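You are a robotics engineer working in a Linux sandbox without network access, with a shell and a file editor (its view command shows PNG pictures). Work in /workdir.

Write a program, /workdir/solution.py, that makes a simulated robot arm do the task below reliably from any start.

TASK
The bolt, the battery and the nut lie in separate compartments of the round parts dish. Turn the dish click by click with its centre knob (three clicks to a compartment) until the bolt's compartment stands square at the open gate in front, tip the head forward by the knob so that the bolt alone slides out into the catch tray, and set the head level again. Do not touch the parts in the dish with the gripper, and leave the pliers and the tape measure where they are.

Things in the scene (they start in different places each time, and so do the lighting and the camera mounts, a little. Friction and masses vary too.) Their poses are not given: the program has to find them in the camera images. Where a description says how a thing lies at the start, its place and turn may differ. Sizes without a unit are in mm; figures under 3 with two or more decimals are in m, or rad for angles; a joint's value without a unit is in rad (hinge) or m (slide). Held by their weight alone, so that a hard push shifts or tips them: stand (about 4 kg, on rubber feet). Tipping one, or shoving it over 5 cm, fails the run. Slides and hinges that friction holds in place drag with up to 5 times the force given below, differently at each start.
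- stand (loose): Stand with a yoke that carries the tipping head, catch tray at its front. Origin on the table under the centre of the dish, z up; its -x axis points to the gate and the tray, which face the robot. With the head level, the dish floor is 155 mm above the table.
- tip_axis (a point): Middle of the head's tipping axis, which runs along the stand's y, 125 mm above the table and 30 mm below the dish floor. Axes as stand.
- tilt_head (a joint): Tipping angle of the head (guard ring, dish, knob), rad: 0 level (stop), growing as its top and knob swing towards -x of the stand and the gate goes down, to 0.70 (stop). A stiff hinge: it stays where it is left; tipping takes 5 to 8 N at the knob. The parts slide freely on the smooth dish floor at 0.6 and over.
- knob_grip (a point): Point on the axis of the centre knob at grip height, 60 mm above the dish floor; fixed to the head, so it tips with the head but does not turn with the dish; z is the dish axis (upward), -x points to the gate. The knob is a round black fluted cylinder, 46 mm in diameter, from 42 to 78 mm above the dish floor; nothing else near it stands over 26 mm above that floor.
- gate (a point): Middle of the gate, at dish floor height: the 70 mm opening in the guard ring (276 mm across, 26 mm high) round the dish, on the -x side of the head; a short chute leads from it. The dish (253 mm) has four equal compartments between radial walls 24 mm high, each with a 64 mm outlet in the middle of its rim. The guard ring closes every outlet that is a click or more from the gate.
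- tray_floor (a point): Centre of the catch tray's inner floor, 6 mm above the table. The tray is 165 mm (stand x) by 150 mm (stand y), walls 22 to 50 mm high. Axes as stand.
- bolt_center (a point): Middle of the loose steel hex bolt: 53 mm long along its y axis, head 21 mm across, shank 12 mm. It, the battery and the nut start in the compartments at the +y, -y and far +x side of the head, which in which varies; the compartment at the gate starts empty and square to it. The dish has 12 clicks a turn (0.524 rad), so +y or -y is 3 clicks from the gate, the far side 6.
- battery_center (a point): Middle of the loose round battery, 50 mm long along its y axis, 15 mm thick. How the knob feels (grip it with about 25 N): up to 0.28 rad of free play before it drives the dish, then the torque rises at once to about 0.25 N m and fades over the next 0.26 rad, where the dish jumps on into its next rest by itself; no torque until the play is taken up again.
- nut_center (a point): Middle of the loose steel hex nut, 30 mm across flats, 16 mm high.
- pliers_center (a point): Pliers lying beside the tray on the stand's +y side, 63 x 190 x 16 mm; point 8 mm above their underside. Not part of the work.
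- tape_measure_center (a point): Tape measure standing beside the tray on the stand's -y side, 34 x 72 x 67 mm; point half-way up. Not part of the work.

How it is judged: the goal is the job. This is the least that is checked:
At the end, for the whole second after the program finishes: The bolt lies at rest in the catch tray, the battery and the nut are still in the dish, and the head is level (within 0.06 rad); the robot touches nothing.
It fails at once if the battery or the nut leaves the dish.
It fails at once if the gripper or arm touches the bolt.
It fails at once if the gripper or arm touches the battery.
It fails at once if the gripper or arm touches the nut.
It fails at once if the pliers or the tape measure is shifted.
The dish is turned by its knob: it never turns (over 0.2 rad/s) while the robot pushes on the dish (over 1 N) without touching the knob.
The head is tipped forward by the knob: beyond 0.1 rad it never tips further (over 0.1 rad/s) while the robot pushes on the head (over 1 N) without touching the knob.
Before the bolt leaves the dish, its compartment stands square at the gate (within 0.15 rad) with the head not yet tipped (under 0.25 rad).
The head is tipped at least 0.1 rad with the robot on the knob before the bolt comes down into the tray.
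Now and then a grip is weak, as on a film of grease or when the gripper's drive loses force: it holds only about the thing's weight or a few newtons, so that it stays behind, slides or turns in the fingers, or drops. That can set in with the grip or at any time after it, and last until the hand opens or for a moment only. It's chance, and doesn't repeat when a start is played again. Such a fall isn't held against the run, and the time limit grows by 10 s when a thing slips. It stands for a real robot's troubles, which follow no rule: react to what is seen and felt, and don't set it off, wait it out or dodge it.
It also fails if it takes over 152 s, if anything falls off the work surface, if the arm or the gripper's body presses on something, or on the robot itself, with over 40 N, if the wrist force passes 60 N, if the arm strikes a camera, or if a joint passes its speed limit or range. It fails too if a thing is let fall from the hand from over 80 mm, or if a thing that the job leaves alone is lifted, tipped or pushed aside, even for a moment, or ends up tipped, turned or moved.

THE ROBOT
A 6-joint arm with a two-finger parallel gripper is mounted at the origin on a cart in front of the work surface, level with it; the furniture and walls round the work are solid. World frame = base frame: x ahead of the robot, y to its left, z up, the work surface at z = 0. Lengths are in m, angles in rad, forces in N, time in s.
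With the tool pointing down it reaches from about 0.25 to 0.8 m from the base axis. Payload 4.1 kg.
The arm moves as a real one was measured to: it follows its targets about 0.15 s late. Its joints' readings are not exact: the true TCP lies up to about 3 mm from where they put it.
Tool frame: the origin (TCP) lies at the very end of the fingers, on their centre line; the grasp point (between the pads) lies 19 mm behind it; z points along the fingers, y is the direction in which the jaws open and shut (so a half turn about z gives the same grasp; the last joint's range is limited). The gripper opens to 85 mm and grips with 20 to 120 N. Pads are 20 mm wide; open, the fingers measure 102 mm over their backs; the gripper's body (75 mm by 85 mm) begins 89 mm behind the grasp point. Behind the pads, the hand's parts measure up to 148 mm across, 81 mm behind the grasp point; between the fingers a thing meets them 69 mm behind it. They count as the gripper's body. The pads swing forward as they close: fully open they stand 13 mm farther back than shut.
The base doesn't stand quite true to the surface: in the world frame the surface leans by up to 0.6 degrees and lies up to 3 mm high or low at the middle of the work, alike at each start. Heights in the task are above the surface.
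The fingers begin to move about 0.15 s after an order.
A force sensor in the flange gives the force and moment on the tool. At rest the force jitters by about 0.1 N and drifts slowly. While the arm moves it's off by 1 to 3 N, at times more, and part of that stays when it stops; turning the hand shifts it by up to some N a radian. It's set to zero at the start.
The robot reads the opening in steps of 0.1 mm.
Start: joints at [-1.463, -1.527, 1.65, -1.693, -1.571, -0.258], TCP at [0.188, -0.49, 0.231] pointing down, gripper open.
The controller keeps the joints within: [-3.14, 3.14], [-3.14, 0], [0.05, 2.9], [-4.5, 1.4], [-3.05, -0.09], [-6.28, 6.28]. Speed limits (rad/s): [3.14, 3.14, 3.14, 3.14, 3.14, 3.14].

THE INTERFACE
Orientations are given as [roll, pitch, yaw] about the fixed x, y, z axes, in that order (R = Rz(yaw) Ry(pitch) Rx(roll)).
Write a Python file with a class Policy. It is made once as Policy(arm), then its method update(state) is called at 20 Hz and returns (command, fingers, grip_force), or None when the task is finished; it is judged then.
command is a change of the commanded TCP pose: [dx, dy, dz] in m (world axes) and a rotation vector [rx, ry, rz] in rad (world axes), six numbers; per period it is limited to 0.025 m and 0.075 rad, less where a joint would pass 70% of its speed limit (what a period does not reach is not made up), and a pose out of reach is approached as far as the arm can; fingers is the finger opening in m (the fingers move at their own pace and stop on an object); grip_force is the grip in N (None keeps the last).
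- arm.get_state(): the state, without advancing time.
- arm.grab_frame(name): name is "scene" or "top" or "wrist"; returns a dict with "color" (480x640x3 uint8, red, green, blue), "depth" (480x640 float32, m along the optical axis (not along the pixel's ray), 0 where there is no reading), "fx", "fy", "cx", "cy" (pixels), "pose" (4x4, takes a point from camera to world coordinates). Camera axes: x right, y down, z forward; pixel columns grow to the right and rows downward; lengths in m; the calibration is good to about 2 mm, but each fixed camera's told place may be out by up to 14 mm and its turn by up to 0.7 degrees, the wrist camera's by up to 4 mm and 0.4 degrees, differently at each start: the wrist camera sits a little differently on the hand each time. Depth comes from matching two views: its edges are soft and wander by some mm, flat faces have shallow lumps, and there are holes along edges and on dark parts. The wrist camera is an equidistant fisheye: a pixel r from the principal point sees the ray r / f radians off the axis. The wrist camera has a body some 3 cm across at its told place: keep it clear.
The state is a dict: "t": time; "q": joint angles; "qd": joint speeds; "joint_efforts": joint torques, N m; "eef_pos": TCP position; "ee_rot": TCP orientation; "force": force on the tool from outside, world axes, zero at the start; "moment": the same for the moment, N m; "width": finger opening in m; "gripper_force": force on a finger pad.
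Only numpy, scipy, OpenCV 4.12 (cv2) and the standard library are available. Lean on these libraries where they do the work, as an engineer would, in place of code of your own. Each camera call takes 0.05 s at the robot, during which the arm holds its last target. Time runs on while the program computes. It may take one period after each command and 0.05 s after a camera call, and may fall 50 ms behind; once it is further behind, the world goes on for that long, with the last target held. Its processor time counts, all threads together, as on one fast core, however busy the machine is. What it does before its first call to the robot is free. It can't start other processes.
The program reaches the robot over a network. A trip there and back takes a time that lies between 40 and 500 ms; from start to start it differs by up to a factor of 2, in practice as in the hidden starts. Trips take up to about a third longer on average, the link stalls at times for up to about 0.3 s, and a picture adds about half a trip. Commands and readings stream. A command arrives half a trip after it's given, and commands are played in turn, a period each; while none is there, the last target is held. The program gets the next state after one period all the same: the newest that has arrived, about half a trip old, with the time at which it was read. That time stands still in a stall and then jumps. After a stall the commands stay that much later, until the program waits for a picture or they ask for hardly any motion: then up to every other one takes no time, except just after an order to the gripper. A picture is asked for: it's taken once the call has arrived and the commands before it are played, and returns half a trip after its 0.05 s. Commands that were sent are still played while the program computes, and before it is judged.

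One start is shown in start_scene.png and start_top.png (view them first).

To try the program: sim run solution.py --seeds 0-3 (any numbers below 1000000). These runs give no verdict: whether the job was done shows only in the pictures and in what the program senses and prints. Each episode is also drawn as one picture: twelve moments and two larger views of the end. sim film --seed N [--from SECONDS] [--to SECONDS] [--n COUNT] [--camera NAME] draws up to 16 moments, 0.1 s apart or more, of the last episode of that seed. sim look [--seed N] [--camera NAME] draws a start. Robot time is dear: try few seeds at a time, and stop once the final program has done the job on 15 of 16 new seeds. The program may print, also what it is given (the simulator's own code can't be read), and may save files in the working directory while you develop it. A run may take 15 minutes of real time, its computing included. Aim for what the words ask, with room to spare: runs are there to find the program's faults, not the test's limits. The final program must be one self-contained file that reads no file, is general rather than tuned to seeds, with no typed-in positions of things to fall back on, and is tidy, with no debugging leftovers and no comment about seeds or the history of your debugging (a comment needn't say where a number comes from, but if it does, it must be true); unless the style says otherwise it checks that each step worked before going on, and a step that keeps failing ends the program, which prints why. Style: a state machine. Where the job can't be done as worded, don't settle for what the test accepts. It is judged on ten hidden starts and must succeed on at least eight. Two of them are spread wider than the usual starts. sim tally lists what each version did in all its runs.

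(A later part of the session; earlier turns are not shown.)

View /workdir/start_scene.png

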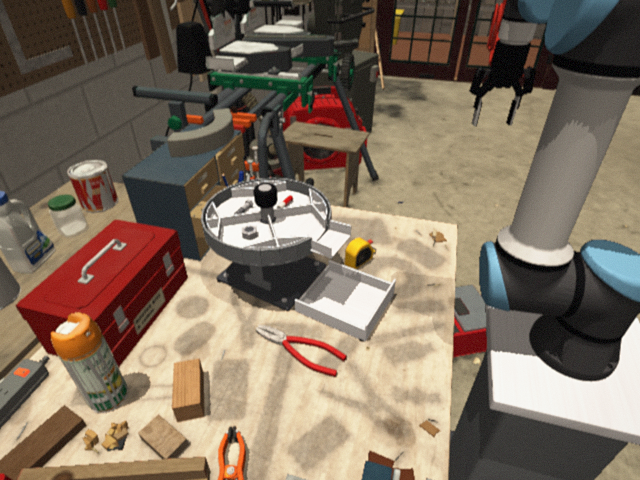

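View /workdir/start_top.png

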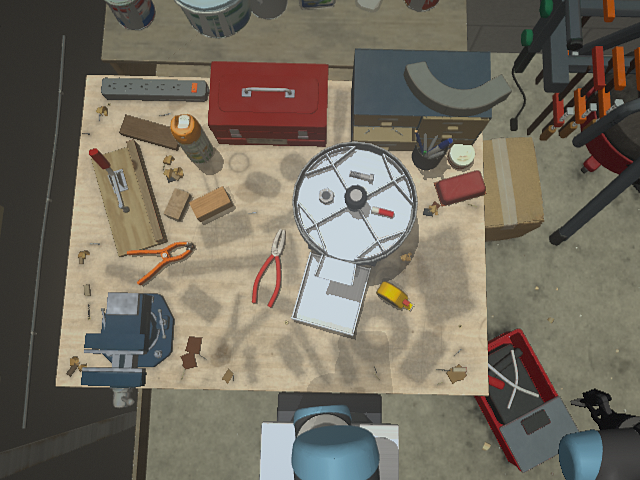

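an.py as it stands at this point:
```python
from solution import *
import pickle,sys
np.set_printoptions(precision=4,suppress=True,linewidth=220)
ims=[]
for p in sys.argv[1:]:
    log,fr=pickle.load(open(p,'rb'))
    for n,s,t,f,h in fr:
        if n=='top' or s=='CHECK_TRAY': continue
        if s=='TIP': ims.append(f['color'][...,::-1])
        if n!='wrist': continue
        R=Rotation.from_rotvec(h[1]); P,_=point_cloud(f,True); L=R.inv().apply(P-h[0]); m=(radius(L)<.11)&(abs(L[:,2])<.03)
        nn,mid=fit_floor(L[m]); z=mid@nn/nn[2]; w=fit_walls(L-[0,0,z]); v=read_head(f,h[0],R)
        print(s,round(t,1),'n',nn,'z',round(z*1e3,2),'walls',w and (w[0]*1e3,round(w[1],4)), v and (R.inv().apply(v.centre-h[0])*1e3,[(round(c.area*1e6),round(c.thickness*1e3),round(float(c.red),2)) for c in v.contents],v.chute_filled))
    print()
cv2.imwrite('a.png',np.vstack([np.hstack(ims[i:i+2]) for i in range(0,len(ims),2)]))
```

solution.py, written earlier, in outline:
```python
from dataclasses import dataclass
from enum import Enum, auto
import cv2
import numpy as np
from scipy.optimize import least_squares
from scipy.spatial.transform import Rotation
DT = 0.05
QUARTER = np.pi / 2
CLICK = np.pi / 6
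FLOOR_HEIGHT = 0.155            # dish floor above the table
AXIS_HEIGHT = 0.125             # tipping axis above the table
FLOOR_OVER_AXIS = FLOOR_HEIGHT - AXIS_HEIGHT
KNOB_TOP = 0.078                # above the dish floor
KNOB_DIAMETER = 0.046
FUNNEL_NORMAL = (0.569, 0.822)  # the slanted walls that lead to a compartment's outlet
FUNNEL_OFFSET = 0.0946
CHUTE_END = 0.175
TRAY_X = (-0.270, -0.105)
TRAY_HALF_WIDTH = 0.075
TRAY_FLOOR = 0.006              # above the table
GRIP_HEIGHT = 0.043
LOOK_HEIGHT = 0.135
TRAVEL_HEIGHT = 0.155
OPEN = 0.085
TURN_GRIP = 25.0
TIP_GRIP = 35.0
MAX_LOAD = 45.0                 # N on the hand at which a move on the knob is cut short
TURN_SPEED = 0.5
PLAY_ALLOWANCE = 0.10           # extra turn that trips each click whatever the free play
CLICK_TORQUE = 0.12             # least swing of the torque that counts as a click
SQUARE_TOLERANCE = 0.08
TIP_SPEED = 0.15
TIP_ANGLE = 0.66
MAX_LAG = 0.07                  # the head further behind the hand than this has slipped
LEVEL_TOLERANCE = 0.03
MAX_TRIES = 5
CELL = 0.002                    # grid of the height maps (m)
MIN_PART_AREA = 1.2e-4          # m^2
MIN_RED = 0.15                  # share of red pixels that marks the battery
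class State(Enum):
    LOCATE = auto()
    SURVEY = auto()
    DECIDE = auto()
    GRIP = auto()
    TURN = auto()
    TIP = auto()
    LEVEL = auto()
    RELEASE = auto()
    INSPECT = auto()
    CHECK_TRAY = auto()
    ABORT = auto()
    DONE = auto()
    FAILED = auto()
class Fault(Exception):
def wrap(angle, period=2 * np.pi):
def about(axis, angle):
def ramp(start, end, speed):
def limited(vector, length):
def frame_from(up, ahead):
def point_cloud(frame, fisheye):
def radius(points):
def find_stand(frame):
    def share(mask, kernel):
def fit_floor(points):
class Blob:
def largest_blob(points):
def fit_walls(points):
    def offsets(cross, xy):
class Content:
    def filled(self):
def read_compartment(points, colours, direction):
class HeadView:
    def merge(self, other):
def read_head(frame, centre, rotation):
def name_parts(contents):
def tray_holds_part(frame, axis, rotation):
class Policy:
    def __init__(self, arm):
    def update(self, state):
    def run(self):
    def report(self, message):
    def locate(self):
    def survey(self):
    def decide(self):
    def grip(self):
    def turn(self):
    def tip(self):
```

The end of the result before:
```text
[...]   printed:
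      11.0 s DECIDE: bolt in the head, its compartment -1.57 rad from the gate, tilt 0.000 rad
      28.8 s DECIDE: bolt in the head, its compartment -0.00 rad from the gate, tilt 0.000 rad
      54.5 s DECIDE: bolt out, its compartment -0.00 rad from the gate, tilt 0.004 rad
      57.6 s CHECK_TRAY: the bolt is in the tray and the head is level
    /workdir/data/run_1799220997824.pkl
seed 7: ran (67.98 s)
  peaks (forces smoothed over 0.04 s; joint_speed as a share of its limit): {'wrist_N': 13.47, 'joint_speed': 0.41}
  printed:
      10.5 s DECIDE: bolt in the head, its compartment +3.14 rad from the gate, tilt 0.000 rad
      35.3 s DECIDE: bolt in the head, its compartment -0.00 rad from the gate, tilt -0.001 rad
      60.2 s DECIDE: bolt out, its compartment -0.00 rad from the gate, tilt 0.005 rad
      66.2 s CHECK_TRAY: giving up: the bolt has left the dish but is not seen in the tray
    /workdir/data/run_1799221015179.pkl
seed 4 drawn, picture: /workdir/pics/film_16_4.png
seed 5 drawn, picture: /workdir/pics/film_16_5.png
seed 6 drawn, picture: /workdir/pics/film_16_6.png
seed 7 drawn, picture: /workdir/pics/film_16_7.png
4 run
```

View /workdir/pics/film_16_7.png

```bash
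cd /workdir; cat > tr.py <<'E'
from solution import *
import pickle,sys
ims=[]
for p in sys.argv[1:]:
    log,fr=pickle.load(open(p,'rb'))
    n,s,t,f,h=fr[-1]
    if s!='CHECK_TRAY': continue
    R=Rotation.from_rotvec(h[3]); P,C=point_cloud(f,True); L=R.inv().apply(P-h[2])+[0,0,.119]
    H=np.full((240,220),-1.); i=((-.07-L[:,0])*1000).astype(int); j=((.11-L[:,1])*1000).astype(int); ok=(i>=0)&(i<239)&(j>=0)&(j<219)&(L[:,2]<.06)
    for a in(0,1):
        for b in(0,1): np.maximum.at(H,(i[ok]+a,j[ok]+b),L[ok,2])
    z=cv2.applyColorMap(np.clip((H+.005)/.04*255,0,255).astype('u1'),cv2.COLORMAP_JET); z[H==-1]=0
    cv2.rectangle(z,(42,42),(178,193),(255,255,255),1)
    ims.append(np.vstack([cv2.resize(f['color'][100:340,210:430,::-1],None,fx=2,fy=2),cv2.resize(z,None,fx=2,fy=2,interpolation=0)]))
    print(p,tray_holds_part(f,h[2],R))
while len(ims)%4: ims.append(ims[0]*0)
cv2.imwrite('a.png',np.vstack([np.hstack(ims[i:i+4]) for i in range(0,len(ims),4)]))
E
python3 tr.py $(ls data/run_* | tail -4); python3 an.py $(ls data/run_* | tail -4) | cut -c1-260;python3 tr.py $(ls data/run_* | tail -4) >/dev/null
```

View /workdir/a.png

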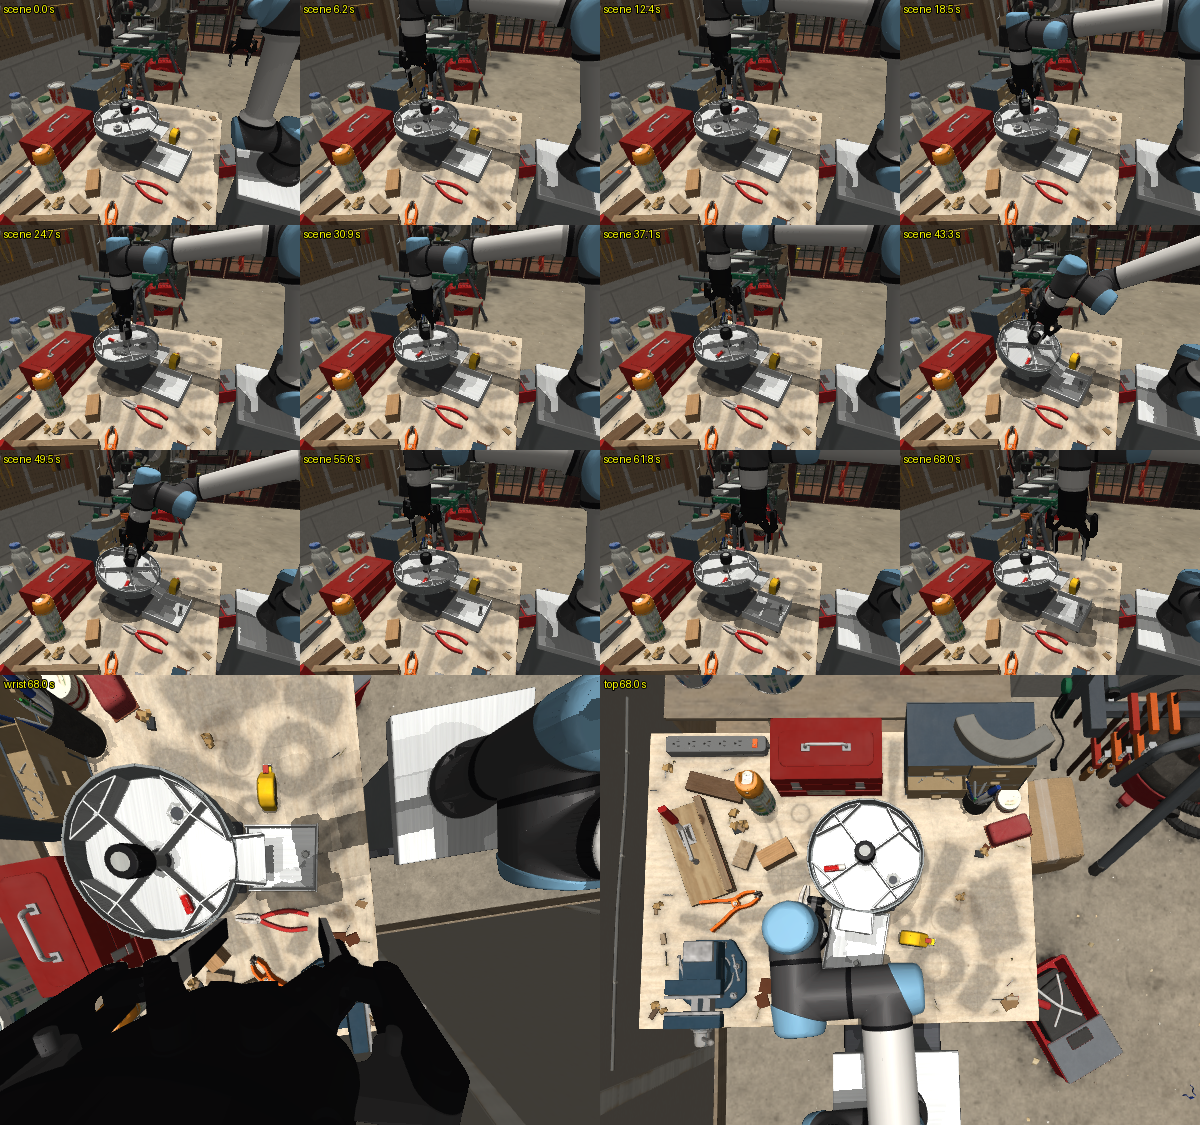

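```text
data/run_1799220992165.pkl True
data/run_1799220997359.pkl True
data/run_1799220997824.pkl True
data/run_1799221015179.pkl False
SURVEY 4.8 n [-0.0133 -0.0009  0.9999] z -0.39 walls (array([3.5946, 3.7733]), np.float64(0.1162)) (array([ 8.562 ,  4.6497, -0.2648]), [(0, 0, 0.0), (880, 32, 0.0), (820, 18, 0.6), (700, 16, 0.0)], False)
SURVEY 9.5 n [-0.0082  0.0029  1.    ] z -0.33 walls (array([-0.2763,  0.4212]), np.float64(0.0493)) (array([ 6.3889,  7.2632, -0.2861]), [(0, 0, 0.0), (968, 32, 0.0), (724, 16, 0.61), (772, 16, 0.0)], False)
INSPECT 27.8 n [0.0026 0.0029 1.    ] z -0.1 walls (array([-0.7383,  1.5448]), np.float64(0.0016)) (array([-0.9035,  1.6576, -0.1302]), [(812, 17, 0.0), (0, 0, 0.0), (924, 32, 0.0), (752, 16, 0.64)], False)
TIP 38.5 n [0.0029 0.0069 1.    ] z -1.01 walls (array([1.6713, 2.4374]), np.float64(0.0168)) (array([ 0.3301,  1.8924, -1.0108]), [(0, 0, 0.0), (0, 0, 0.0), (532, 18, 0.0), (596, 14, 0.65)], False)
LEVEL 44.7 n [-0.0025  0.0027  1.    ] z -0.34 walls (array([0.098 , 2.3836]), np.float64(0.0189)) (array([-1.0075,  1.9359, -0.3602]), [(0, 0, 0.0), (36, 8, 0.0), (512, 20, 0.0), (596, 14, 0.66)], False)
INSPECT 48.0 n [-0.003  0.002  1.   ] z -0.13 walls (array([-1.4302,  1.3861]), np.float64(-0.0001)) (array([-1.4499,  1.376 , -0.1352]), [(0, 0, 0.0), (0, 0, 0.0), (616, 20, 0.0), (540, 11, 0.66)], False)
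INSPECT 52.7 n [-0.0029 -0.0024  1.    ] z -0.14 walls (array([ 0.7966, -1.5582]), np.float64(0.0022)) (array([ 0.8711, -1.4655, -0.1619]), [(0, 0, 0.0), (0, 0, 0.0), (420, 16, 0.0), (544, 13, 0.62)], False)

SURVEY 5.2 n [-0.0129  0.0028  0.9999] z -0.58 walls (array([-6.5039, -1.1766]), np.float64(0.011)) (array([-6.6043, -1.6188, -0.6549]), [(0, 0, 0.0), (736, 17, 0.0), (952, 32, 0.0), (792, 17, 0.68)], False)
SURVEY 10.0 n [-0.0106  0.002   0.9999] z -0.56 walls (array([ 0.4109, -1.3014]), np.float64(0.0192)) (array([-6.653 ,  5.6288, -0.6493]), [(0, 0, 0.0), (812, 20, 0.0), (940, 31, 0.0), (736, 16, 0.64)], False)
INSPECT 27.1 n [-0.0012  0.0001  1.    ] z -0.29 walls (array([ 0.0111, -3.2314]), np.float64(-0.0011)) (array([ 0.2644, -3.1799, -0.3042]), [(840, 20, 0.0), (876, 30, 0.0), (820, 17, 0.62), (0, 0, 0.0)], False)
TIP 37.9 n [-0.0021 -0.0001  1.    ] z -0.46 walls (array([ 0.9253, -3.1167]), np.float64(0.0045)) (array([ 0.9785, -3.3394, -0.4806]), [(0, 0, 0.0), (696, 26, 0.0), (584, 14, 0.55), (72, 8, 0.0)], False)
LEVEL 44.1 n [-0.0064 -0.0003  1.    ] z 0.05 walls (array([1.2469, 0.9548]), np.float64(0.0445)) (array([-0.1478, -3.1809,  0.0203]), [(0, 0, 0.0), (712, 26, 0.0), (604, 14, 0.54), (0, 0, 0.0)], False)
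INSPECT 47.4 n [-0.0067 -0.0001  1.    ] z -0.33 walls (array([ 0.2375, -2.3471]), np.float64(0.0101)) (array([-0.2444, -3.392 , -0.3266]), [(0, 0, 0.0), (684, 26, 0.0), (548, 14, 0.53), (0, 0, 0.0)], False)
INSPECT 52.1 n [ 0.0014 -0.      1.    ] z -0.31 walls (array([0.5443, 2.5783]), np.float64(0.0134)) (array([-0.2769,  3.4918, -0.3192]), [(0, 0, 0.0), (732, 26, 0.0), (464, 12, 0.55), (0, 0, 0.0)], False)

SURVEY 5.1 n [-0.0154  0.0005  0.9999] z 4.44 walls (array([-1.1466, -0.3042]), np.float64(0.0174)) (array([-5.002 ,  4.0753,  4.342 ]), [(0, 0, 0.0), (736, 16, 0.0), (840, 20, 0.63), (1000, 34, 0.0)], False)
SURVEY 10.0 n [-0.0075  0.0058  1.    ] z 4.45 walls (array([-4.7794,  3.336 ]), np.float64(0.0165)) (array([-5.9948,  4.5662,  4.3626]), [(0, 0, 0.0), (780, 16, 0.0), (768, 16, 0.62), (928, 30, 0.0)], False)
INSPECT 27.9 n [-0.0038 -0.0024  1.    ] z 2.21 walls (array([ 0.0777, -0.1089]), np.float64(0.004)) (array([0.2135, 0.1592, 2.2075]), [(804, 18, 0.0), (744, 16, 0.63), (984, 31, 0.0), (0, 0, 0.0)], False)
TIP 38.8 n [0.0043 0.0008 1.    ] z 2.11 walls (array([-1.1325, -0.3861]), np.float64(0.0171)) (array([-0.2017, -0.0627,  2.1127]), [(0, 0, 0.0), (760, 18, 0.61), (448, 17, 0.0), (48, 8, 0.0)], False)
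LEVEL 45.3 n [-0.0075 -0.0021  1.    ] z 2.39 walls (array([-1.6148, -0.3313]), np.float64(0.0188)) (array([-0.126 ,  0.1821,  2.3737]), [(0, 0, 0.0), (740, 18, 0.61), (432, 17, 0.0), (132, 8, 0.0)], False)
INSPECT 48.7 n [-0.0076 -0.0021  1.    ] z 2.16 walls (array([-0.1112, -0.099 ]), np.float64(0.0031)) (array([ 0.1941, -0.1541,  2.1702]), [(0, 0, 0.0), (728, 17, 0.63), (544, 20, 0.0), (0, 0, 0.0)], False)
INSPECT 53.6 n [0.0037 0.0024 1.    ] z 2.16 walls (array([-0.3957,  0.0311]), np.float64(0.0035)) (array([-0.4445,  0.3416,  2.1613]), [(0, 0, 0.0), (720, 18, 0.58), (636, 23, 0.0), (0, 0, 0.0)], False)

SURVEY 5.0 n [-0.0112 -0.0025  0.9999] z 1.94 walls (array([-7.2377, -2.6578]), np.float64(-0.0576)) (array([-10.7567,  -3.5215,   1.8034]), [(0, 0, 0.0), (796, 18, 0.64), (712, 17, 0.0), (968, 32, 0.0)], False)
SURVEY 9.7 n [-0.012   0.0064  0.9999] z 1.99 walls (array([ 2.0352, -1.0438]), np.float64(0.2279)) (array([-15.0592,  -4.0629,   1.8582]), [(0, 0, 0.0), (796, 16, 0.66), (756, 17, 0.0), (900, 31, 0.0)], False)
INSPECT 34.5 n [0.0005 0.0042 1.    ] z 0.89 walls (array([-2.1194, -0.2261]), np.float64(0.0014)) (array([-2.0557, -0.5331,  0.9116]), [(748, 18, 0.0), (1068, 34, 0.0), (0, 0, 0.0), (796, 16, 0.61)], False)
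TIP 45.2 n [0.0032 0.0079 1.    ] z 0.78 walls (array([1.1344, 0.8795]), np.float64(0.0255)) (array([-1.0374,  0.6163,  0.792 ]), [(0, 0, 0.0), (672, 26, 0.0), (0, 0, 0.0), (756, 17, 0.62)], False)
LEVEL 51.4 n [-0.0048  0.0043  1.    ] z 1.22 walls (array([0.5125, 0.5563]), np.float64(0.031)) (array([-1.8613,  0.2947,  1.2075]), [(0, 0, 0.0), (740, 26, 0.0), (0, 0, 0.0), (760, 17, 0.63)], False)
INSPECT 54.7 n [-0.0057  0.0046  1.    ] z 0.89 walls (array([-2.028 , -0.4233]), np.float64(0.0049)) (array([-2.3386, -0.4743,  0.8817]), [(0, 0, 0.0), (688, 26, 0.0), (0, 0, 0.0), (748, 17, 0.62)], False)
INSPECT 59.4 n [ 0.0003 -0.0042  1.    ] z 0.88 walls (array([1.7151, 0.1413]), np.float64(0.0044)) (array([1.9179, 0.1473, 0.8684]), [(0, 0, 0.0), (712, 26, 0.0), (0, 0, 0.0), (764, 17, 0.56)], False)
```

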